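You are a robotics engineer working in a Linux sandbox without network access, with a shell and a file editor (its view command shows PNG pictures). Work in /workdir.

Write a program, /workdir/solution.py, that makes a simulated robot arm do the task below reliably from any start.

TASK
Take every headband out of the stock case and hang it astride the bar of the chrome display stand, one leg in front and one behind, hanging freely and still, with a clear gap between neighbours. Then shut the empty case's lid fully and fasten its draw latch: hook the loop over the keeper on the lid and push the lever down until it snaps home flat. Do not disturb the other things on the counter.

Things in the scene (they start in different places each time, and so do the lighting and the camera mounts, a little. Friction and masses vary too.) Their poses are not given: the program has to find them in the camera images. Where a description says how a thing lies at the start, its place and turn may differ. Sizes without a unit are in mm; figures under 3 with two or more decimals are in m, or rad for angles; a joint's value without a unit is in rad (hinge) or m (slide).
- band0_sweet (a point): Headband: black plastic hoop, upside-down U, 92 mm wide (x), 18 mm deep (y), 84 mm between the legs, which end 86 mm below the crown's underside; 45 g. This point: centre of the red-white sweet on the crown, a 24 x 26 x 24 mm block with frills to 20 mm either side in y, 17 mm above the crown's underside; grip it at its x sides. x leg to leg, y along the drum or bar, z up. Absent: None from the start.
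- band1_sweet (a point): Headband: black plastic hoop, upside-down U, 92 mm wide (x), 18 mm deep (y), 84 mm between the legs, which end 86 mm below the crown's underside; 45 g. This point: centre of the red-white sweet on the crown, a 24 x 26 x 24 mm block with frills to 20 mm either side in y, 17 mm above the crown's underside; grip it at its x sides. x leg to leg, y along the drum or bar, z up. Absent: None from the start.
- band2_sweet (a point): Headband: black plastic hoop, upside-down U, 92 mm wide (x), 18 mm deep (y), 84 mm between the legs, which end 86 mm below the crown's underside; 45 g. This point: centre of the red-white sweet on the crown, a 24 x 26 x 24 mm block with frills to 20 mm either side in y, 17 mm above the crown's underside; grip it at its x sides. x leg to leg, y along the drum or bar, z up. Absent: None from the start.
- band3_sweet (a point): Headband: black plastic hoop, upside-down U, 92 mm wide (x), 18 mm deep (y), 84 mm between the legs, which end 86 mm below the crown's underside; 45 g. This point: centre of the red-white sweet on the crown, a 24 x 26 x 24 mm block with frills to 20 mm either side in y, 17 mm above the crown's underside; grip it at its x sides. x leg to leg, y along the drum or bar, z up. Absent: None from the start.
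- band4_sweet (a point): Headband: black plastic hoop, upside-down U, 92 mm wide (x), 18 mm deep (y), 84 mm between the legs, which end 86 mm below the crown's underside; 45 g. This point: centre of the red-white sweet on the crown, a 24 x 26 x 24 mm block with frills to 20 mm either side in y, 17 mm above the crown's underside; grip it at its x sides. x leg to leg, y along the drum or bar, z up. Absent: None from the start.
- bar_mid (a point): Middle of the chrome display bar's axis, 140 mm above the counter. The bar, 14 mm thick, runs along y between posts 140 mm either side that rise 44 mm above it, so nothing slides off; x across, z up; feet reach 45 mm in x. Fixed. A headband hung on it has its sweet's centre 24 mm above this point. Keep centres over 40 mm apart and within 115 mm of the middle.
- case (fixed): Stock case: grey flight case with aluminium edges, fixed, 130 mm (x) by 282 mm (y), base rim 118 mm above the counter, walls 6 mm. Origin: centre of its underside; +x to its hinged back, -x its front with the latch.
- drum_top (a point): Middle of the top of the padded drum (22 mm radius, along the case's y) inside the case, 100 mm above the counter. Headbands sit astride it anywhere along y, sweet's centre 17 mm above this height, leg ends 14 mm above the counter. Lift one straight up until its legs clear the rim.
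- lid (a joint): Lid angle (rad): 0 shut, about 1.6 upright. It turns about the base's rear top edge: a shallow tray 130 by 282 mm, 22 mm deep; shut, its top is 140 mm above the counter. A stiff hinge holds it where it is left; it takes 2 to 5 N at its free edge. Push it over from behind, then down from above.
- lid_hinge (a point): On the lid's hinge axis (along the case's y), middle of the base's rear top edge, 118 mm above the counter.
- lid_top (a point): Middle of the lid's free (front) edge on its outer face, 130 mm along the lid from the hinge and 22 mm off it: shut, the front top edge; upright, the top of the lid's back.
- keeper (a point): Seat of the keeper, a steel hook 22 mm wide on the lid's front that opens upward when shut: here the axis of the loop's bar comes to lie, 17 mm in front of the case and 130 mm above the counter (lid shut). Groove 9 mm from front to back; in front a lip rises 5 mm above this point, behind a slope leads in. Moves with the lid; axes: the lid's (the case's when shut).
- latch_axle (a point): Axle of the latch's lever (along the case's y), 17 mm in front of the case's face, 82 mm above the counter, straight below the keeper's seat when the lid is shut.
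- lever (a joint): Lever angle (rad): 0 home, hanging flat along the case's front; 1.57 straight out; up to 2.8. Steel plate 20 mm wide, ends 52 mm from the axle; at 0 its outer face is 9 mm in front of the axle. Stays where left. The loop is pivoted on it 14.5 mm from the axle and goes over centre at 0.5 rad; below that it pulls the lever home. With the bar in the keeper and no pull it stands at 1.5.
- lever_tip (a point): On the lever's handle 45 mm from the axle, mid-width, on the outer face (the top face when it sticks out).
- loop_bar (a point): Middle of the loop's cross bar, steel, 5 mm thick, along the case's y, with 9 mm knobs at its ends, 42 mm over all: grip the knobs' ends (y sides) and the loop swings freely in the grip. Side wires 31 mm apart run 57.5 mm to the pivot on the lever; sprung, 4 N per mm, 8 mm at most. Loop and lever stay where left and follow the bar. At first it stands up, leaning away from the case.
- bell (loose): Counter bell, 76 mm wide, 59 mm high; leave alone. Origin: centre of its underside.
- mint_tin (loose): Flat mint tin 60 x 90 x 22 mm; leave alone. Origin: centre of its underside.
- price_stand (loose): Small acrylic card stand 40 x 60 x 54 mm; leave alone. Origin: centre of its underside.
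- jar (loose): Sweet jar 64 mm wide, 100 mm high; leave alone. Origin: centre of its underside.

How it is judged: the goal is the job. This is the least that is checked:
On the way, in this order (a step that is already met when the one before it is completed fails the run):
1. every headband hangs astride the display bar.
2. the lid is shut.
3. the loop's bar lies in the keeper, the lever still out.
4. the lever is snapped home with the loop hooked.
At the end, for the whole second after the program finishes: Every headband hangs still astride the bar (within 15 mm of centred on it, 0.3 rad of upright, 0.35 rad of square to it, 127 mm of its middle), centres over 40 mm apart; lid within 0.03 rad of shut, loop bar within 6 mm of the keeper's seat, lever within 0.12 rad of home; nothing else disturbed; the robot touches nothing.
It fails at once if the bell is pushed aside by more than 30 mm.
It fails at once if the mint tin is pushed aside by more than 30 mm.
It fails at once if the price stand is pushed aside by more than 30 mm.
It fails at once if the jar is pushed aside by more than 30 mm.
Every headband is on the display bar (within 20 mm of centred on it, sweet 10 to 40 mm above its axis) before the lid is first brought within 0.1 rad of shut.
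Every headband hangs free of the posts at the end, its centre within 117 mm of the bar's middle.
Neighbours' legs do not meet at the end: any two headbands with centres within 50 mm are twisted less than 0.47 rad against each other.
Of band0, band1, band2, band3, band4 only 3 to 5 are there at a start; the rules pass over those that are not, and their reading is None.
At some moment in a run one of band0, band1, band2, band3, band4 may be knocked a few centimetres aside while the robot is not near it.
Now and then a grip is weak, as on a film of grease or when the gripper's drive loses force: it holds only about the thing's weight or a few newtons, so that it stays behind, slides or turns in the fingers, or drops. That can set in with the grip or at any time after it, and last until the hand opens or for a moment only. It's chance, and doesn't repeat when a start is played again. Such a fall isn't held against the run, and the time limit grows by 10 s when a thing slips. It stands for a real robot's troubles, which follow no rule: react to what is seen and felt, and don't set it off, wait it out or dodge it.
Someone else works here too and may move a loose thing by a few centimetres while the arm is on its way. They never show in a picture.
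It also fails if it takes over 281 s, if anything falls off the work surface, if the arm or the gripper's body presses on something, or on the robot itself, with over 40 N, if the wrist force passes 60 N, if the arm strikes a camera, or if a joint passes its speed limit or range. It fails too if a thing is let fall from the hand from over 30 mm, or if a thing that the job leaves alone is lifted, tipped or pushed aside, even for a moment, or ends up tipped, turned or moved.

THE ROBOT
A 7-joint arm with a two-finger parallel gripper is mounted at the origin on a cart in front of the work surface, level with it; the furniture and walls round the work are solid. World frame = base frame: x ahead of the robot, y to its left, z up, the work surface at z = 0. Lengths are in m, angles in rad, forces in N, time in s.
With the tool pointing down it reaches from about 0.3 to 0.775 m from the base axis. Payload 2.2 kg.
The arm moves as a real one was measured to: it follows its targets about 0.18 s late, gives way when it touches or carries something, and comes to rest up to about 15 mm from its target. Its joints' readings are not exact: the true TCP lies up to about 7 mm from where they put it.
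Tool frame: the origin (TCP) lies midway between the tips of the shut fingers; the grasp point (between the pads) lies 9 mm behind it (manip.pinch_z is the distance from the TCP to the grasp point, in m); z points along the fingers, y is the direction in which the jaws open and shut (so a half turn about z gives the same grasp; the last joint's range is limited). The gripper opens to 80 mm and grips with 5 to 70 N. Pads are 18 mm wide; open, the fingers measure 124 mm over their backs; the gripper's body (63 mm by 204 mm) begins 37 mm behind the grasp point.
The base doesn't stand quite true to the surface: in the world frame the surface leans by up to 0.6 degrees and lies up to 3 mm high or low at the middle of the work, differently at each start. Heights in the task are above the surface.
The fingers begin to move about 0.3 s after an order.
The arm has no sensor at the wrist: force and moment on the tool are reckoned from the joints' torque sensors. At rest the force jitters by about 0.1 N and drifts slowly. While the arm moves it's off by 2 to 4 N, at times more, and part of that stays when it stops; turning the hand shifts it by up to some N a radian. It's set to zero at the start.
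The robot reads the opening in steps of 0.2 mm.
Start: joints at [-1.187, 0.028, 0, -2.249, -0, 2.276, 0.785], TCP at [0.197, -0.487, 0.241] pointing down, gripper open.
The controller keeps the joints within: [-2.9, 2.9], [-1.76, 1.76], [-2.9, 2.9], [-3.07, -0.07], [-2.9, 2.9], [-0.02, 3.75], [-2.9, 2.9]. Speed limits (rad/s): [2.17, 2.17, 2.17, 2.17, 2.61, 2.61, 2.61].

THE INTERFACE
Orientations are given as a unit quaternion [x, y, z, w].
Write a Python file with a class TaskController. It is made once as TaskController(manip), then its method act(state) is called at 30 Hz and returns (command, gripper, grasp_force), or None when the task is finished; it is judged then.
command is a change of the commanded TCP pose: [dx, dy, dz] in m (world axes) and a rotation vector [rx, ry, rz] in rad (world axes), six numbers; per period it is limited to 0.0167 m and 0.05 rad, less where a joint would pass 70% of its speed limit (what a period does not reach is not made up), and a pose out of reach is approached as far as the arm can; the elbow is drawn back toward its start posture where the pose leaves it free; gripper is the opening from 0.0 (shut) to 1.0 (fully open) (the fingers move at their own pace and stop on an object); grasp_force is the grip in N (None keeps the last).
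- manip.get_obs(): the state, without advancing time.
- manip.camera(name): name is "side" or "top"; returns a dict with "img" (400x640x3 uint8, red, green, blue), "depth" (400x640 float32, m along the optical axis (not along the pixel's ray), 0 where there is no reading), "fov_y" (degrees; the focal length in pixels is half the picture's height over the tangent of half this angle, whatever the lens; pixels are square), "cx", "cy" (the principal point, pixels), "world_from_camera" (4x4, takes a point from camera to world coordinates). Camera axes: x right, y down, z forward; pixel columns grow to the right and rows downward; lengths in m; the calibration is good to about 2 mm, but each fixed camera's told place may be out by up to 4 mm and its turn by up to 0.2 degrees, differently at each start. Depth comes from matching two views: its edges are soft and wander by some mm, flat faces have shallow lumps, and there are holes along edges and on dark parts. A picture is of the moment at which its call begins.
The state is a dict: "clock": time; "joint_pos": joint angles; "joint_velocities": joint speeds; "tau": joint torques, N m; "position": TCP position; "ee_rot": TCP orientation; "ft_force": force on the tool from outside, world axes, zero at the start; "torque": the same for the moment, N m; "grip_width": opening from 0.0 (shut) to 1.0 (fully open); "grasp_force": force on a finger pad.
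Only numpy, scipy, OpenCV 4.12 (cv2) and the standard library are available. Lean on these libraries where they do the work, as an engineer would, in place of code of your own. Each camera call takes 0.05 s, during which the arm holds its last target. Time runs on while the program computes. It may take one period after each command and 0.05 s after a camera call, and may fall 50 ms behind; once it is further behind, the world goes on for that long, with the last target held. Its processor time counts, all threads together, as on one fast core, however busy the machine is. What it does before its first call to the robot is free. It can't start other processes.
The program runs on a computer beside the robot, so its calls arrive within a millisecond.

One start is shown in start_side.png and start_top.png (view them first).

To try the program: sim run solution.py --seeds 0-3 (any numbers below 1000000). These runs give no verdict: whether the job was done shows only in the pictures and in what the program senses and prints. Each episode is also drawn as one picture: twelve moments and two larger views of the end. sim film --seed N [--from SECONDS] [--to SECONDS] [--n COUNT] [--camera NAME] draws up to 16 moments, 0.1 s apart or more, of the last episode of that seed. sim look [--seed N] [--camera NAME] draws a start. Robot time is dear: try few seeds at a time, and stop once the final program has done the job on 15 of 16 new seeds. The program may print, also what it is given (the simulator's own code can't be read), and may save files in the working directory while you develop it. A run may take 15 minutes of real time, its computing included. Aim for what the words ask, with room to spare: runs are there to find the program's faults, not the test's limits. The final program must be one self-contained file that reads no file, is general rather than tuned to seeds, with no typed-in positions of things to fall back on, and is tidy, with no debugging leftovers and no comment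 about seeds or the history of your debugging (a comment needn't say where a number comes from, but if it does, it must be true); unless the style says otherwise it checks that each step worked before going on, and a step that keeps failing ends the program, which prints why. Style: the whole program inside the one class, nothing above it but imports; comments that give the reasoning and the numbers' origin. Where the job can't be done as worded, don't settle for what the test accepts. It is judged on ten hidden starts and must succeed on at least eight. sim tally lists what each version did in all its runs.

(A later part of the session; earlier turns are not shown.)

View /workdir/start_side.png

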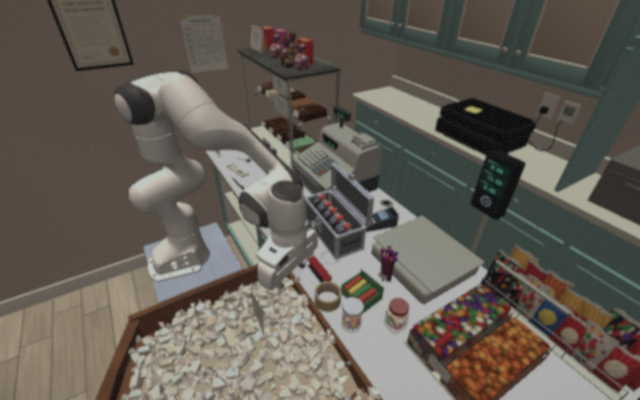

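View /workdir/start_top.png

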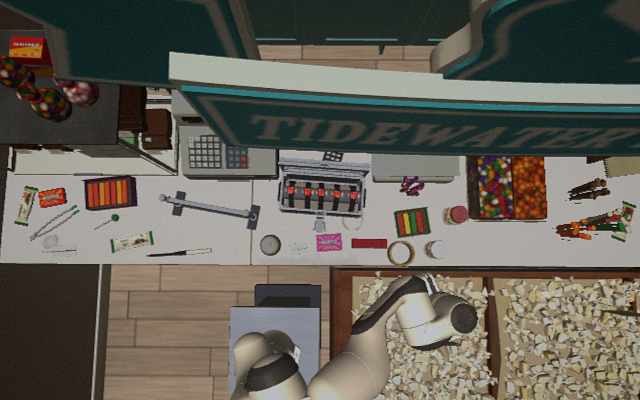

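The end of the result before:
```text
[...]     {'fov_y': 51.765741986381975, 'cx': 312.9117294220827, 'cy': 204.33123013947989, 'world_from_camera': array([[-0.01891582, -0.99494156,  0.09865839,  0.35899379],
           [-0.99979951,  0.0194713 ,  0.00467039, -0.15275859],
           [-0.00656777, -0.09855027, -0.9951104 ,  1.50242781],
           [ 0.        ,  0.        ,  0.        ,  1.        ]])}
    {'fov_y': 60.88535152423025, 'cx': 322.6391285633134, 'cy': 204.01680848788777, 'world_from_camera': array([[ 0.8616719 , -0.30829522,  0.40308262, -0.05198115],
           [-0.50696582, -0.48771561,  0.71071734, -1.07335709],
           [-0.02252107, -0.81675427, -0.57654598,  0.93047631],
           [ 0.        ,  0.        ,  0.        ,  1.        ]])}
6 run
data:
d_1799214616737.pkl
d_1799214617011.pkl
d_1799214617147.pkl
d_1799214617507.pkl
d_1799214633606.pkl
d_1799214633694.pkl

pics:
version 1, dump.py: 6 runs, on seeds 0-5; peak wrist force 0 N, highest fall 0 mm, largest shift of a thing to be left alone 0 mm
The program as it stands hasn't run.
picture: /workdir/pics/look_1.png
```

```bash
cd /workdir/data; mv d_1799214617011.pkl s0.pkl; mv d_1799214617507.pkl s1.pkl; mv d_1799214616737.pkl s2.pkl; mv d_1799214617147.pkl s3.pkl; mv d_1799214633694.pkl s4.pkl; mv d_1799214633606.pkl s5.pkl; cd ..
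cat > v.py <<'E'
import pickle,numpy as np,cv2
rows=[]
for s in range(6):
    d=pickle.load(open(f'data/s{s}.pkl','rb'))
    im=np.mean([c['img'] for c in d['top']],0).astype(np.uint8)[130:280,130:410,::-1]
    rows.append(cv2.resize(im,None,fx=3,fy=3,interpolation=cv2.INTER_CUBIC))
cv2.imwrite('pics/a.png',np.vstack([np.hstack(rows[i:i+2]) for i in (0,2,4)]))
E
python3 v.py
```

View /workdir/pics/a.png

View /workdir/pics/look_1.png

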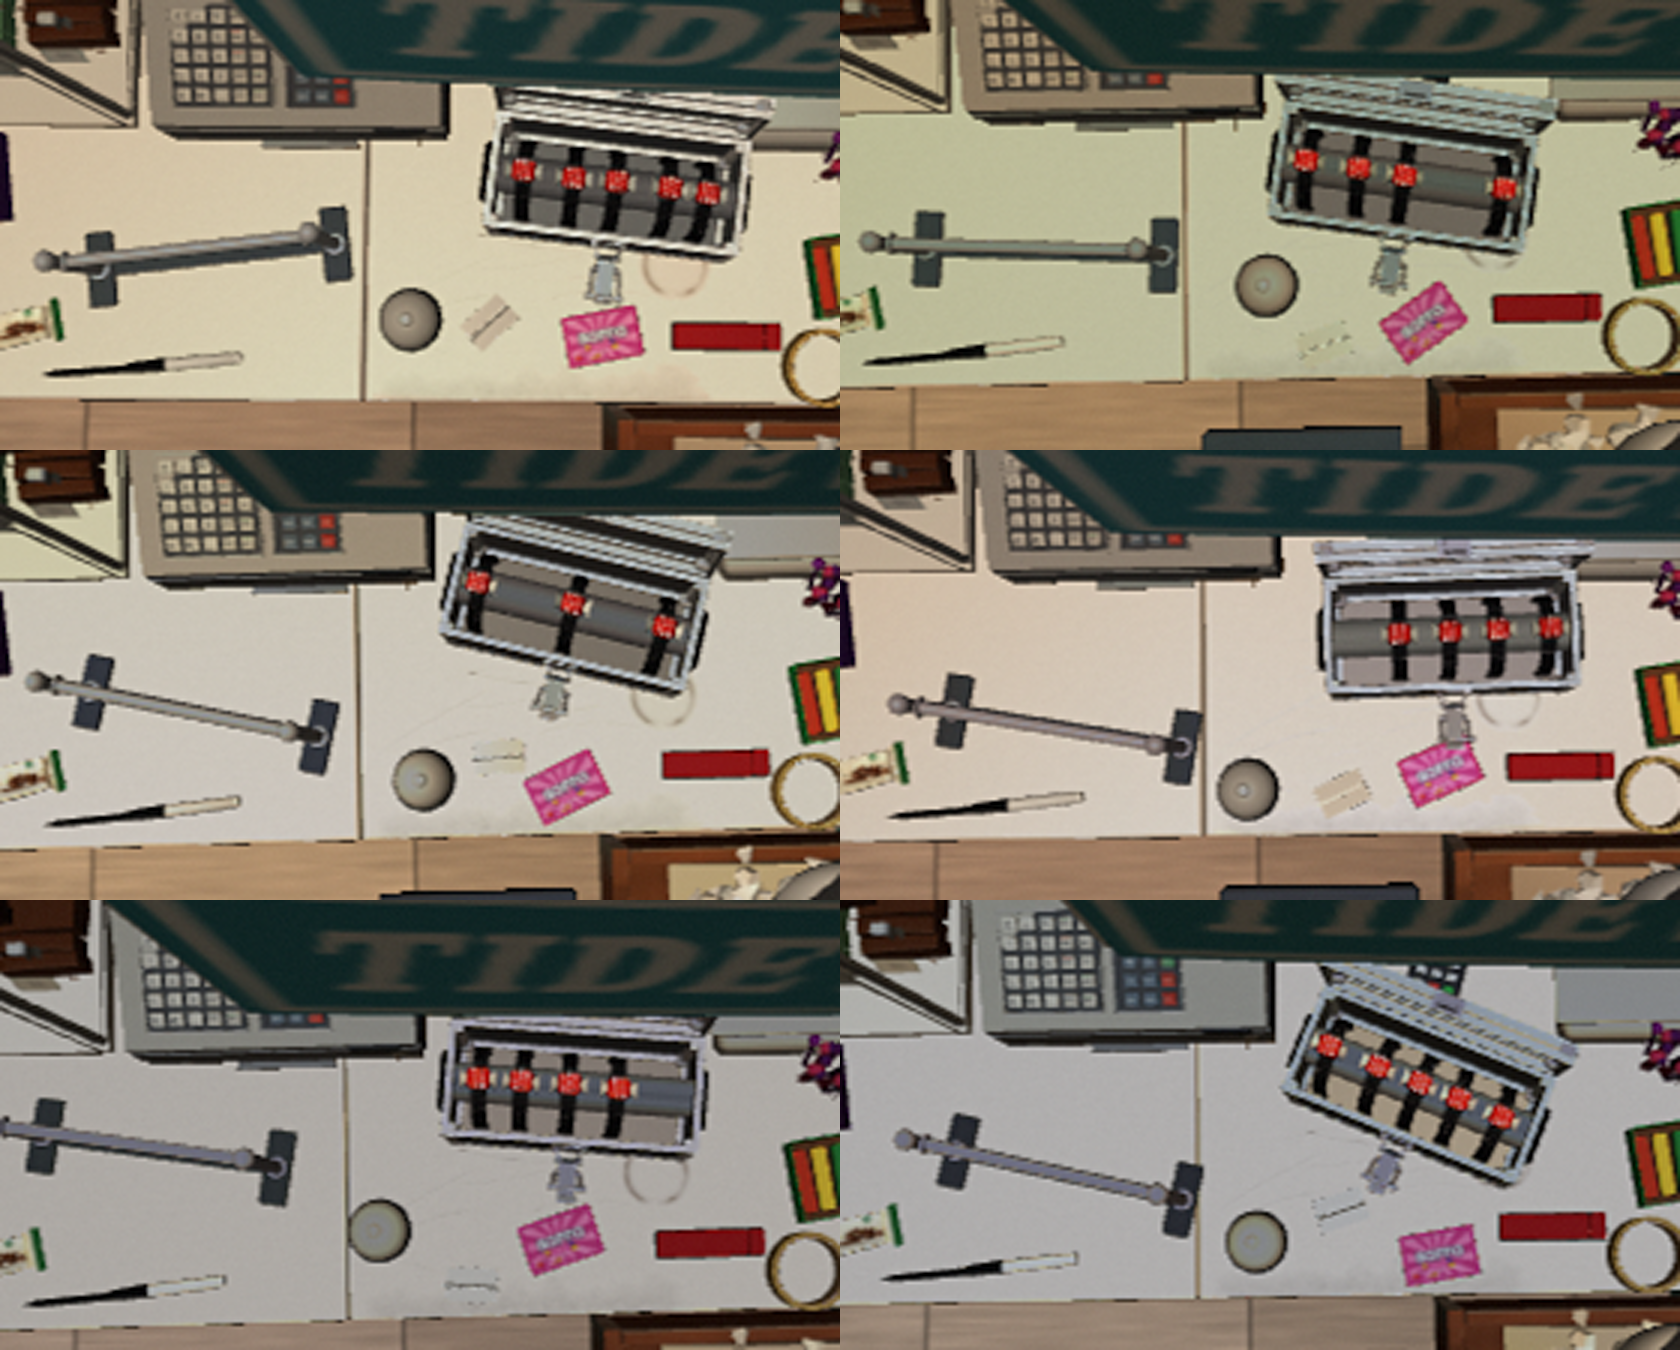

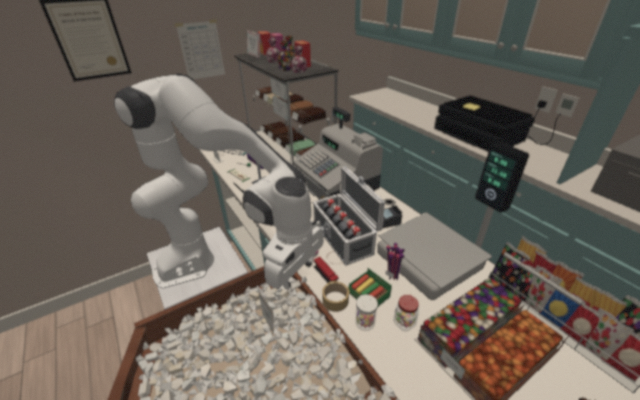

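```bash
cd /workdir; cat > u.py <<'E'
import pickle,numpy as np,cv2
def load(s): return pickle.load(open(f'data/s{s}.pkl','rb'))
def cloud(cs):
    c=cs[0]; D=np.array([k['depth'] for k in cs]); n=(D>0).sum(0); d=D.sum(0)/np.maximum(n,1); d[n==0]=np.nan
    f=200/np.tan(np.radians(c['fov_y'])/2); v,u=np.mgrid[:400,:640]
    P=np.stack([(u-c['cx'])/f*d,(v-c['cy'])/f*d,d],-1); T=c['world_from_camera']
    return P@T[:3,:3].T+T[:3,3]
def col(z,lo,hi):
    im=cv2.applyColorMap(np.clip((np.nan_to_num(z)-lo)/(hi-lo)*255,0,255).astype(np.uint8),cv2.COLORMAP_TURBO); im[np.isnan(z)]=0; return im
def up(im,k,i=cv2.INTER_NEAREST): return cv2.resize(im,None,fx=k,fy=k,interpolation=i)
E
cat > v.py <<'E'
from u import *
rows=[]
for s in range(3):
    d=load(s)
    rows.append(np.hstack([up(col(cloud(d['top'][:n])[130:280,130:410,2],-.02,.26),3) for n in (1,8)]))
cv2.imwrite('pics/a.png',np.vstack(rows))
d=load(0)
D=np.array([k['depth'] for k in d['top']])[:,182:196,140:240]; print(D.std(0).mean(), cloud(d['top'])[182:196,140:240,2].std(),cloud(d['top'][:1])[182:196,140:240,2].std())
P=cloud(d['top']);Q=cloud(d['side'])
cv2.imwrite('pics/b.png',np.vstack([up(col(P[...,2],-.1,1.2),2),up(col(Q[...,2],-.05,.5),2)]))
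for uv in [(300,150),(300,140),(300,100),(400,150),(230,140),(240,165),(420,170),(412,186),(470,300),(455,215),(434,248),(150,185),(250,190),(250,255),(140,258),(550,245),(620,250),(20,250)]: print(uv,P[uv[1],uv[0]])
E
python3 v.py
```

View /workdir/pics/a.png

View /workdir/pics/b.png

```text
0.0227436 0.0018003851646424993 nan
(300, 150) [ 0.47416856 -0.12116996  1.07202343]
(300, 140) [ 0.47495566 -0.12248914  1.11000408]
(300, 100) [ 0.47960574 -0.12573567  1.20401195]
(400, 150) [ 0.473237   -0.22067568  1.07762366]
(230, 140) [ 0.4741515  -0.05882693  1.11241583]
(240, 165) [0.63586505 0.11368418 0.12119588]
(420, 170) [ 0.62803835 -0.49736628  0.08127015]
(412, 186) [ 0.5705658  -0.46542734  0.09618676]
(470, 300) [ 0.19089043 -0.65327351  0.08734438]
(455, 215) [ 0.4734268  -0.61115287  0.08718788]
(434, 248) [ 0.36172653 -0.54536757  0.0607153 ]
(150, 185) [ 0.5839666   0.46144394 -0.00069559]
(250, 190) [ 0.5670075   0.09799745 -0.00066348]
(250, 255) [ 0.33316973  0.09417163 -0.00279412]
(140, 258) [0.3210287  0.48592997 0.00141072]
(550, 245) [ 0.3731536  -0.98080594 -0.00758754]
(620, 250) [ 0.35640131 -1.22865423 -0.00572836]
(20, 250) [0.34762502 0.91628471 0.00244836]
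```

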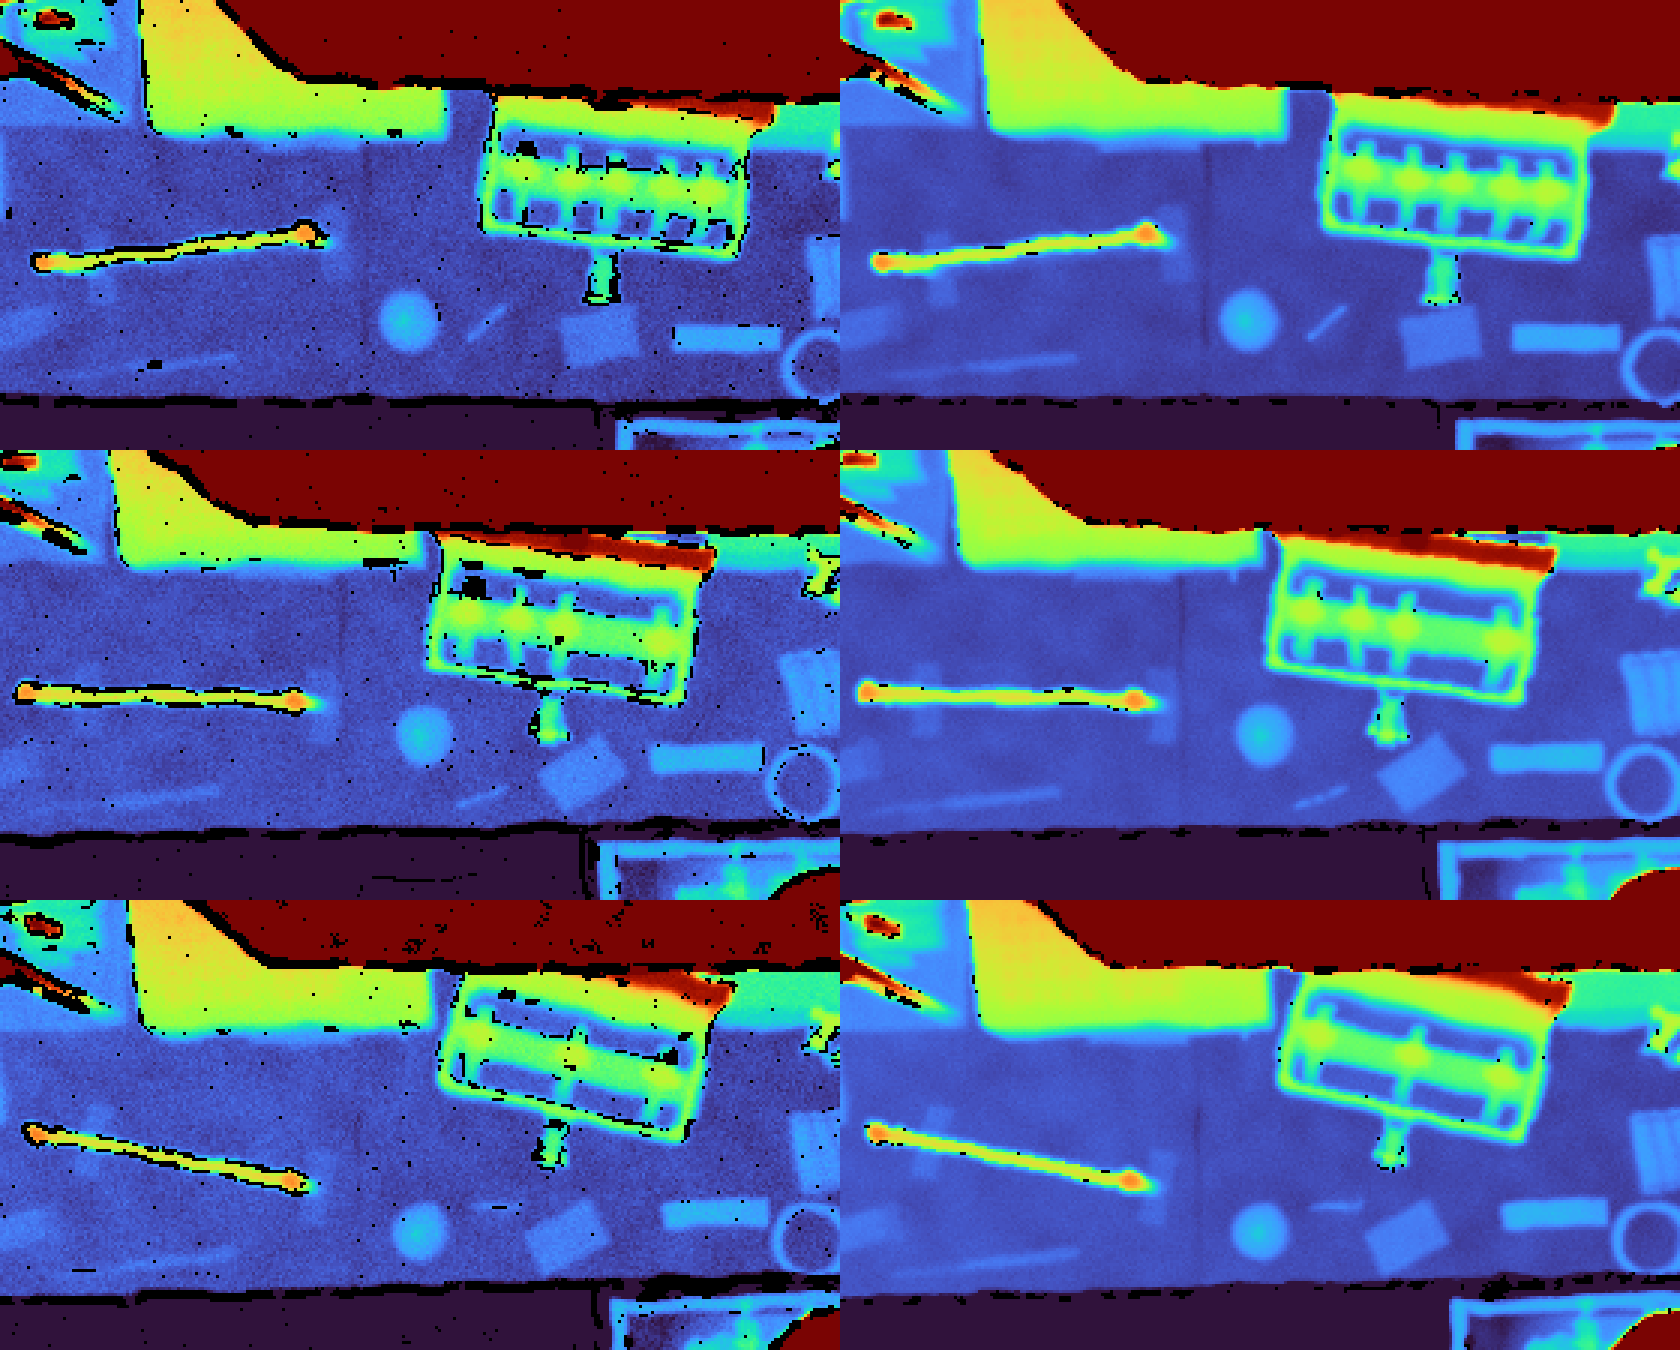

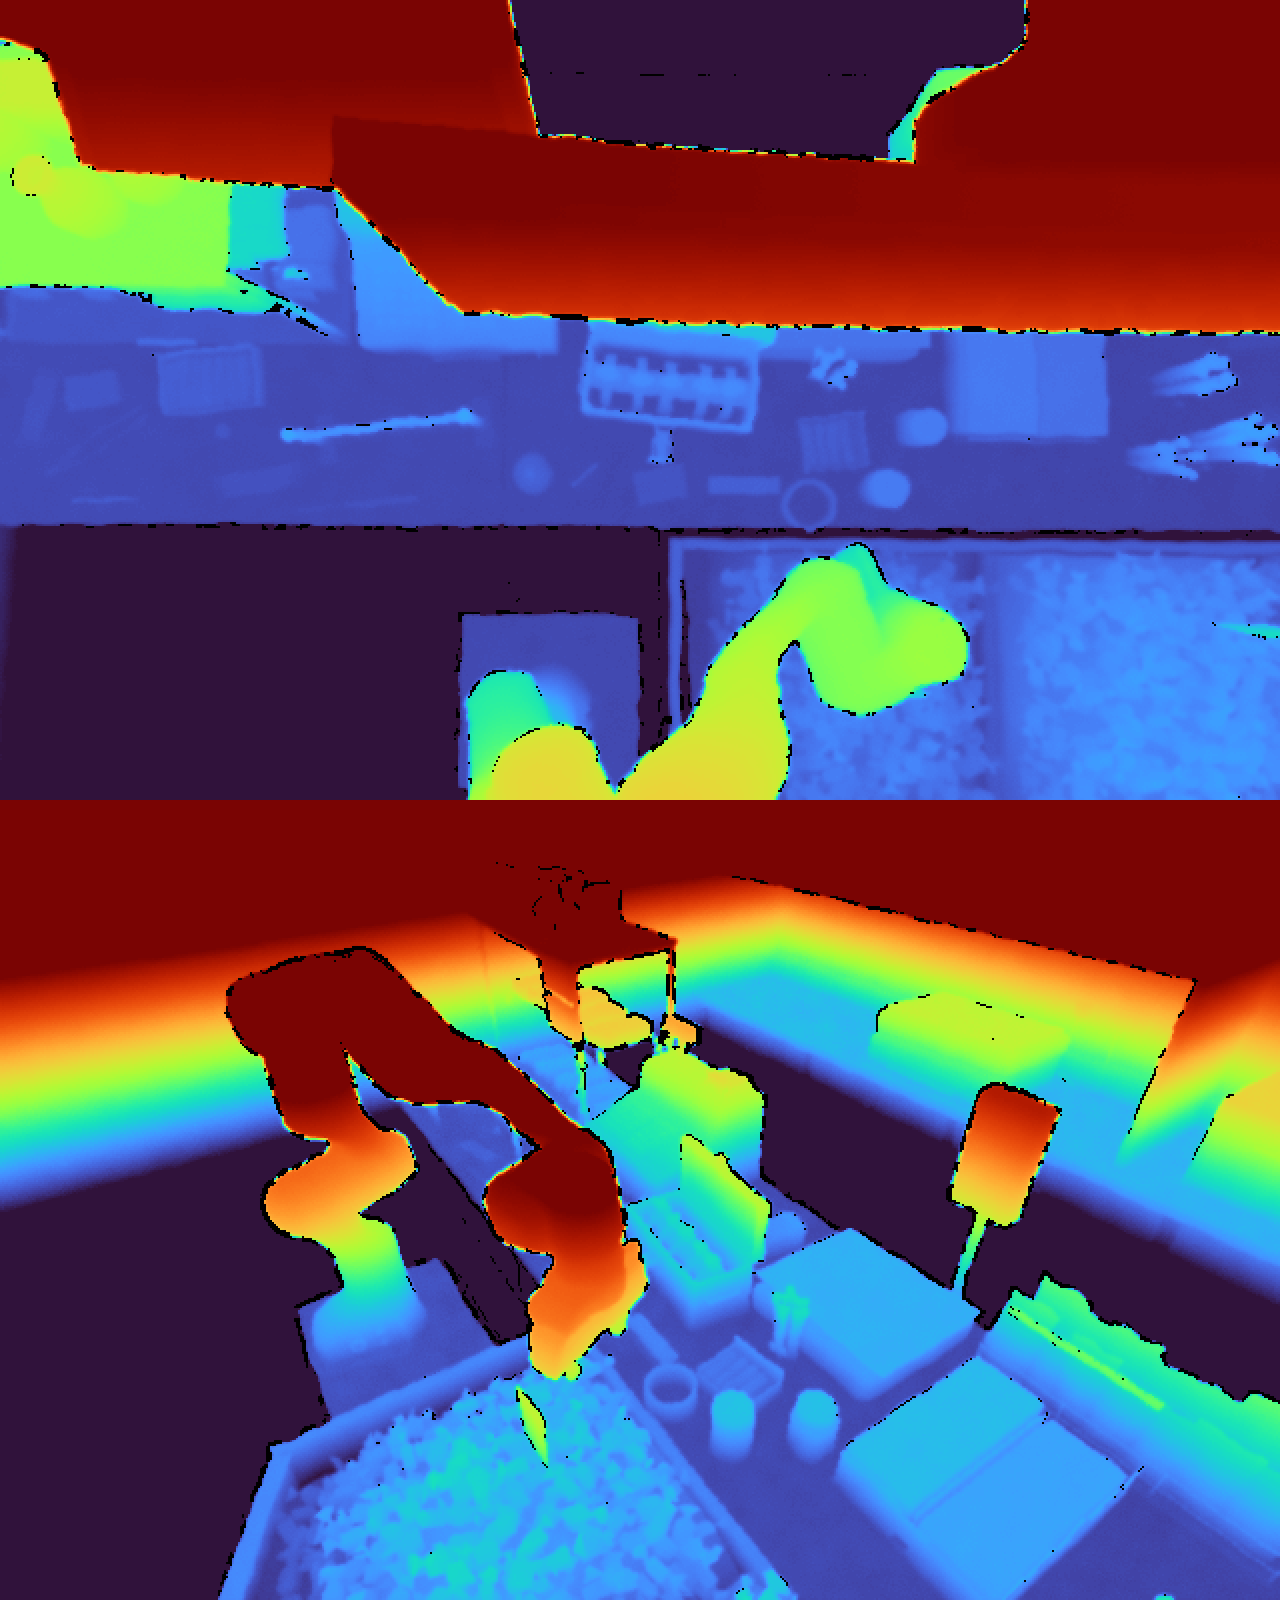

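```bash
cd /workdir; cat >> u.py <<'E'
from scipy import ndimage, optimize
def proj(c,P):
    T=c['world_from_camera']; q=(P-T[:3,3])@T[:3,:3]; f=200/np.tan(np.radians(c['fov_y'])/2)
    return q[...,0]/q[...,2]*f+c['cx'], q[...,1]/q[...,2]*f+c['cy']
def rz(a): return np.array([[np.cos(a),-np.sin(a),0],[np.sin(a),np.cos(a),0],[0,0,1]])
def roughcase(cs):
    P=cloud(cs); im=np.mean([c['img'] for c in cs],0); Z=np.nan_to_num(P[...,2])
    m=(im[...,0]>1.6*im[...,1])&(im[...,0]>100)&(abs(Z-.127)<.01)&(abs(P[...,1]+.12)<.25)&(P[...,0]<.66)&(P[...,0]>.4)
    q=P[m][:,:2]; c=q.mean(0); v=np.linalg.svd(q-c)[2][0]; v*=np.sign(v[1]); a=np.arctan2(-v[0],v[1])
    rim=np.array([(-.062,y,.118) for y in np.linspace(-.138,.138,60)]+[(x,s*.138,.118) for s in(-1,1) for x in np.linspace(-.062,.05,25)])
    out=np.array([(-.074,y,.118) for y in np.linspace(-.138,.138,60)]+[(x,s*.15,.118) for s in(-1,1) for x in np.linspace(-.062,.05,25)])
    def sc(p):
        g=lambda X:ndimage.map_coordinates(np.minimum(Z,.11),proj(cs[0],X@rz(p[2]).T+[p[0],p[1],0])[::-1],order=1).mean()
        return g(out)*.5-g(rim)
    p=min(([*(c+v*t),a] for t in np.arange(-.06,.06,.003)),key=sc)
    return optimize.minimize(sc,p,method='Nelder-Mead',options=dict(initial_simplex=np.vstack([p,p+np.diag([.003,.003,.02])]),xatol=1e-5,fatol=1e-7)).x
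def ortho(cs,p,z,xr,yr,res):
    im=np.mean([c['img'] for c in cs],0).astype(np.float32)
    X,Y=np.meshgrid(np.arange(xr[1],xr[0],-res),np.arange(yr[1],yr[0],-res),indexing='ij')
    W=np.stack([X,Y,X*0+z],-1)@rz(p[2]).T+[p[0],p[1],0]; u,v=proj(cs[0],W)
    u=u.astype('f');v=v.astype('f')
    return np.clip(cv2.remap(im,u,v,cv2.INTER_CUBIC),0,255).astype(np.uint8)[...,::-1].copy(), cv2.remap(cloud(cs)[...,2].astype('f'),u,v,cv2.INTER_LINEAR)
def scatter(sets,xr,zr,res):
    im=np.full((int((zr[1]-zr[0])/res),int((xr[1]-xr[0])/res),3),255,np.uint8)
    for g in np.arange(-.4,.4,.02):
        cc=(150,)*3 if abs(g/.1-round(g/.1))<.01 else (225,)*3
        cv2.line(im,(int((g-xr[0])/res),0),(int((g-xr[0])/res),9999),cc); cv2.line(im,(0,int((zr[1]-g)/res)),(9999,int((zr[1]-g)/res)),cc)
    for q,c in sets:
        for x,z in q: cv2.circle(im,(int((x-xr[0])/res),int((zr[1]-z)/res)),1,c,-1)
    return im
E
cat > v.py <<'E'
from u import *
A=[];B=[]
for s in range(6):
    d=load(s); p=roughcase(d['top']); print(p)
    S=[]
    for n,c in(('side',(255,0,0)),('top',(0,0,255))):
        L=(cloud(d[n]).reshape(-1,3)-[p[0],p[1],0])@rz(p[2]); L=L[(abs(L[:,1])<.12)&(abs(L[:,0])<.3)&(L[:,2]<.3)]; S.append((L[:,[0,2]],c))
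    A.append(scatter(S,(-.2,.22),(-.01,.28),.0006))
    im,z=ortho(d['top'],p,.118,(-.18,.08),(-.16,.16),.0008); B.append(np.hstack([im,col(z,0,.15)]))
cv2.imwrite('pics/a.png',np.vstack([np.hstack(A[i:i+2]) for i in (0,2,4)]))
cv2.imwrite('pics/b.png',np.vstack([np.hstack(B[i:i+2]) for i in (0,2,4)]))
E
python3 v.py
```

View /workdir/pics/a.png

View /workdir/pics/b.png

```text
[ 0.54876881 -0.20259492 -0.11331816]
[ 0.52587445 -0.16468638 -0.16058797]
[ 0.56226261 -0.17118428 -0.25954939]
[ 0.52915261 -0.20894431  0.02236648]
[ 0.55352274 -0.17654345 -0.11017146]
[ 0.54010497 -0.17799345 -0.40388059]
```

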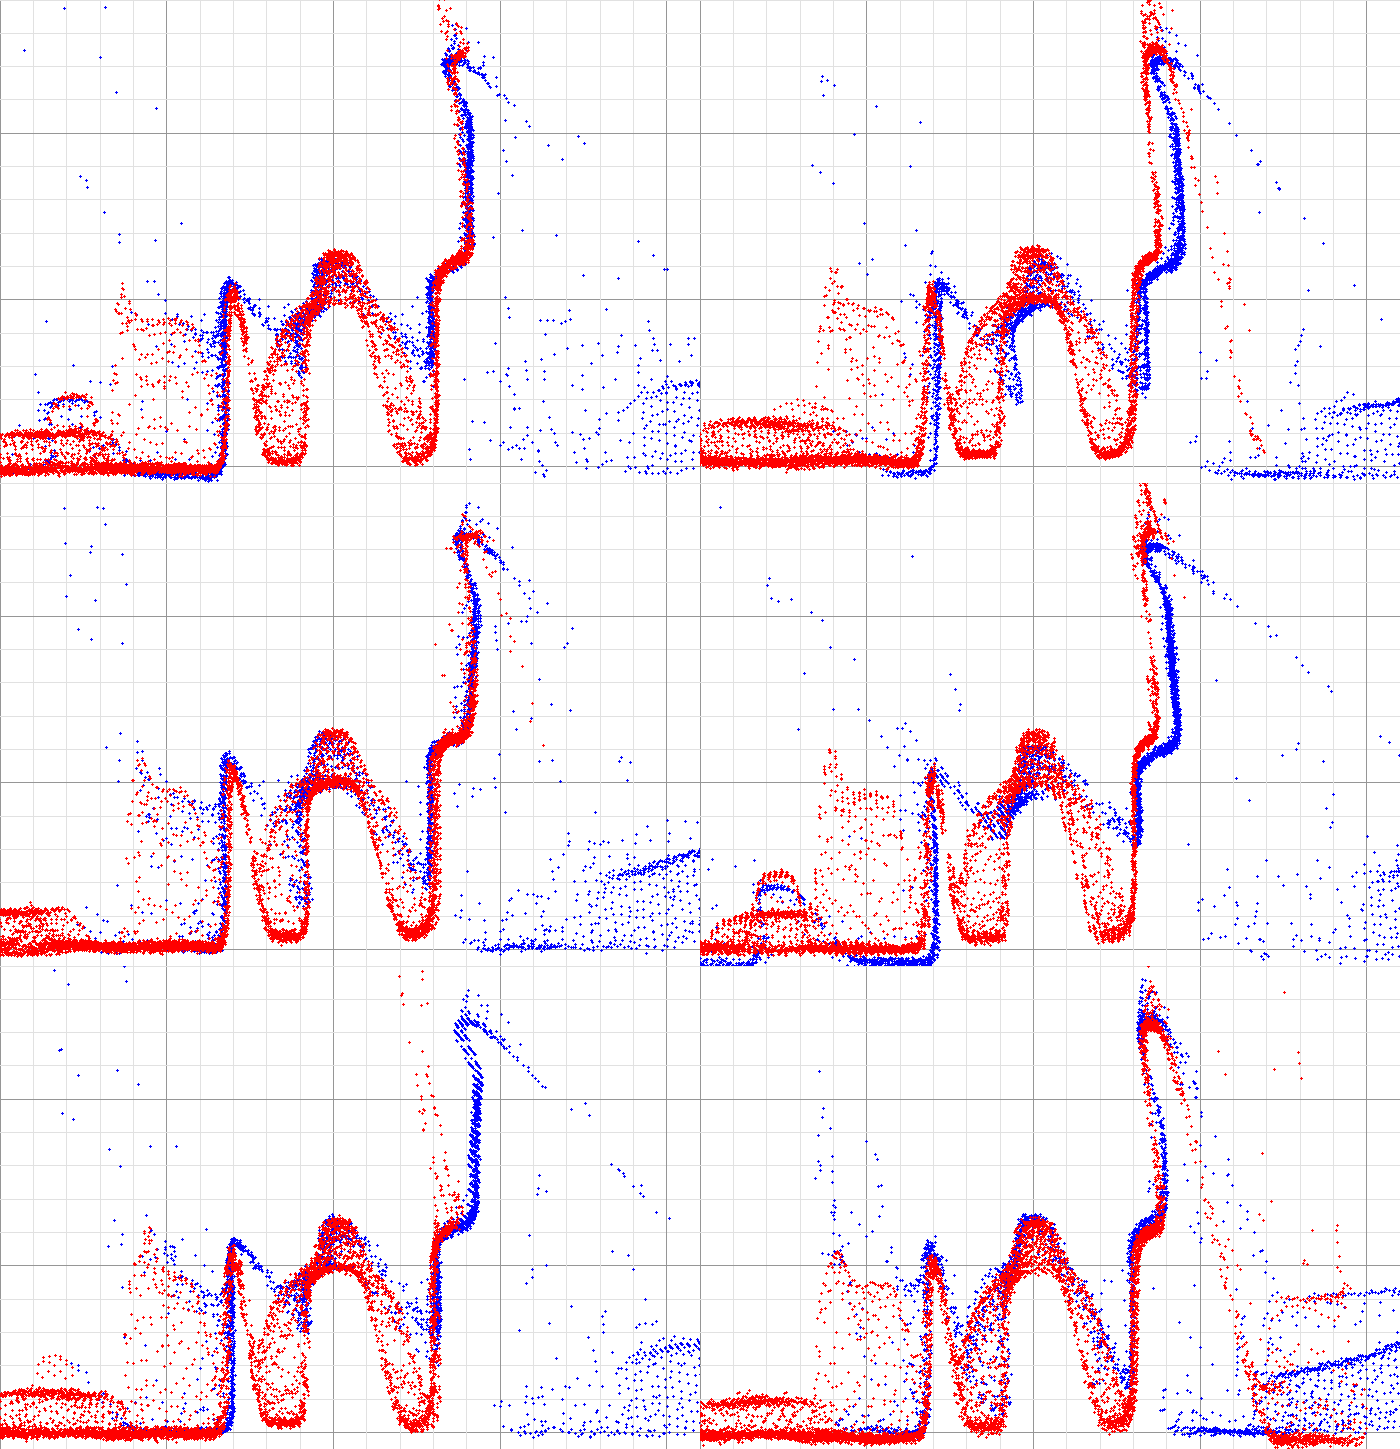

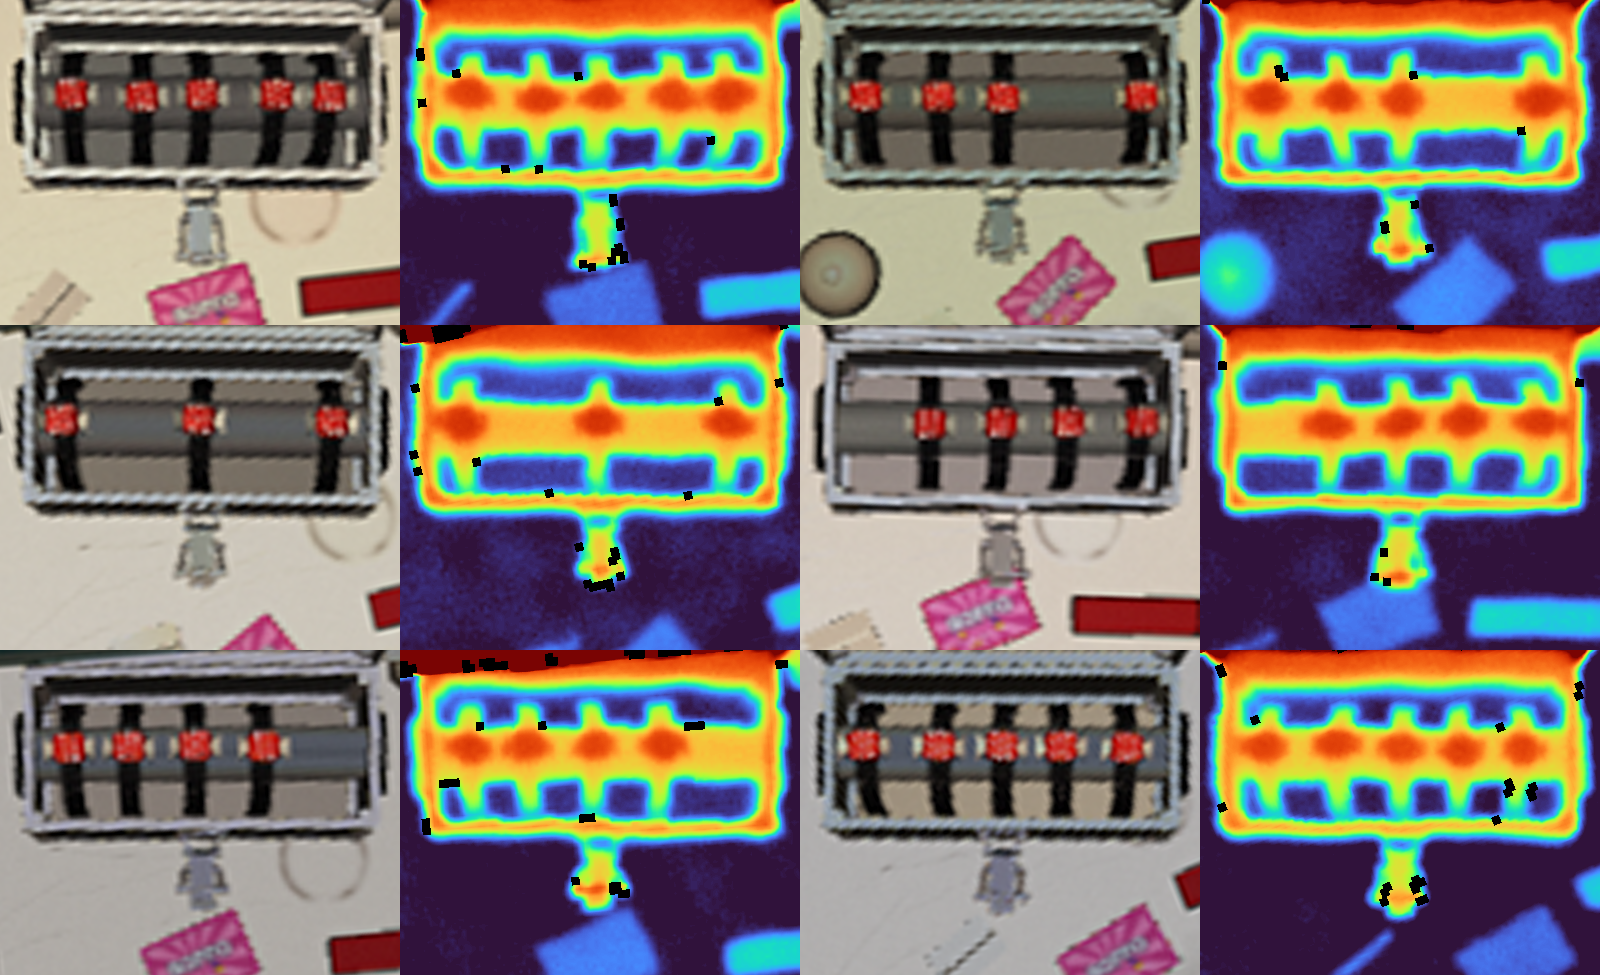

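```bash
cd /workdir; cat > e1.py <<'E'
import sys; sys.path.insert(0,'/workdir')
E
cat u.py >> e1.py; cat >> e1.py <<'E'
from scipy.spatial.transform import Rotation as Ro
class TaskController:
    def __init__(s,m): s.m=m; s.g=s.run(); s.log=[]; s.grip=0.; s.pics={}; s.tag=0
    def act(s,st):
        s.st=st; s.p=np.array(st['position']); s.R=Ro.from_quat(st['ee_rot']); s.F=np.array(st['ft_force'])
        r=next(s.g,None)
        if r is None: pickle.dump((np.array(s.log),s.pics,s.c),open('data/e1.pkl','wb'))
        return r
    def tick(s,ki=0):
        s.hist.append((s.ref.copy(),s.rR)); p,R=s.hist[-7] if len(s.hist)>7 else s.hist[0]
        s.off+=ki/30*(p-s.p); s.roff+=ki/30*(R*s.R.inv()).as_rotvec()
        c=s.ref+s.off; cR=Ro.from_rotvec(s.roff)*s.rR
        d=np.r_[c-s.cmd,(cR*s.cR.inv()).as_rotvec()]; s.cmd=c; s.cR=cR
        s.log.append(np.r_[s.st['clock'],s.tag,s.ref,s.cmd,s.p,s.F,(s.rR*s.R.inv()).as_rotvec(),s.roff,s.st['torque'],s.st['joint_pos']])
        yield d,s.grip,20
    def move(s,p,R=None,v=.2,ki=0,stop=None,hold=0,hki=0):
        s.tag+=1
        p0=s.ref.copy(); R0=s.rR; rv=((R0 if R is None else R)*R0.inv()).as_rotvec()
        n=int(30*max(np.linalg.norm(p-p0)/v,np.linalg.norm(rv)/.8,.2))+1
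        for i in range(1,n+1):
            t=i/n; t=t*t*(3-2*t) if stop is None else t
            s.ref=p0+(p-p0)*t; s.rR=Ro.from_rotvec(rv*t)*R0
            yield from s.tick(ki)
            if stop and stop(): return True
        for i in range(int(hold*30)): yield from s.tick(hki)
    def snap(s,n): s.pics[n]={c:[s.m.camera(c) for i in range(4)] for c in('top','side')}
    def run(s):
        s.ref=s.p.copy(); s.cmd=s.p.copy(); s.rR=s.cR=s.R; s.off=np.zeros(3); s.roff=np.zeros(3); s.hist=[]
        s.c=c=np.array([ 0.52587445,-0.16468638,-0.16058797])
        W=lambda *q: rz(c[2])@np.array(q)+[c[0],c[1],0]
        T=lambda yaw,tilt=0: Ro.from_euler('z',c[2])*Ro.from_euler('y',-tilt)*Ro.from_euler('z',yaw)*Ro.from_euler('x',np.pi)
        yield from s.move(s.p+[0,0,.07])
        yield from s.move(W(-.15,0,.28),T(0),hold=1.5)
        yield from s.move(W(-.15,0,.28),T(0),hold=2.5,hki=2.5)
        s.snap('a')
        yield from s.move(W(.03,.05,.236),T(0),hold=1,v=.1)
        yield from s.move(W(.03,.05,.236),T(0),hold=2,hki=2.5)
        F0=s.F.copy()
        for a in np.arange(1.4,2.45,.1):
            r=yield from s.move(W(.065+.13*np.cos(a)-.009,.05,.118+.13*np.sin(a)-.012),v=.025,ki=1,stop=lambda:np.linalg.norm(s.F-F0)>14)
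            print(a,(s.p-W(0,0,0))@rz(c[2]),(s.F-F0)@rz(c[2]))
            if r: break
        yield from s.move(W(.0,.05,.29),hold=.5,v=.1)
        yield from s.move(np.array([.25,.3,.3]),hold=1)
        s.snap('b')
E
sim run e1.py --seeds 1
```

```text
seed 1: ran (26.2 s)
  peaks (forces smoothed over 0.04 s; joint_speed as a share of its limit): {'wrist_N': 2.15, 'joint_speed': 0.22}
  printed:
    1.4 [0.0702141  0.04966538 0.23543118] [-4.33582203  1.06976801  1.60629494]
    1.5 [0.07492569 0.0496394  0.23512865] [-3.77735049  1.49694983  1.66164902]
    1.6 [0.06874146 0.0490369  0.23216893] [-0.79654669 -1.35551109  2.36463352]
    1.7000000000000002 [0.04953641 0.04934498 0.23442567] [-0.96063851  0.13046885  0.71187037]
    1.8000000000000003 [0.03321035 0.04943567 0.23260202] [-1.53574952 -0.37059786  1.66744041]
    1.9000000000000004 [0.01901288 0.04951654 0.22965617] [-1.67671943  0.14092485  2.22737055]
    2.0000000000000004 [0.00608912 0.04989172 0.2253333 ] [-1.18053283  0.9840294   1.88827346]
    2.1000000000000005 [-0.00593755  0.05025655  0.21976712] [-1.46622667  2.57997375  2.88561132]
    2.2000000000000006 [-0.01718363  0.05038151  0.21302408] [-0.88818457 -1.22200473  2.13563236]
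    2.3000000000000007 [-0.02762267  0.05033311  0.20519556] [ 0.16279349 -0.41157952  1.31712552]
    2.400000000000001 [-0.03719669  0.05032335  0.19636232] [ 1.74488158 -0.30942823  0.37154832]
seed 1 drawn, picture: /workdir/pics/film_7_1.png
1 run
```

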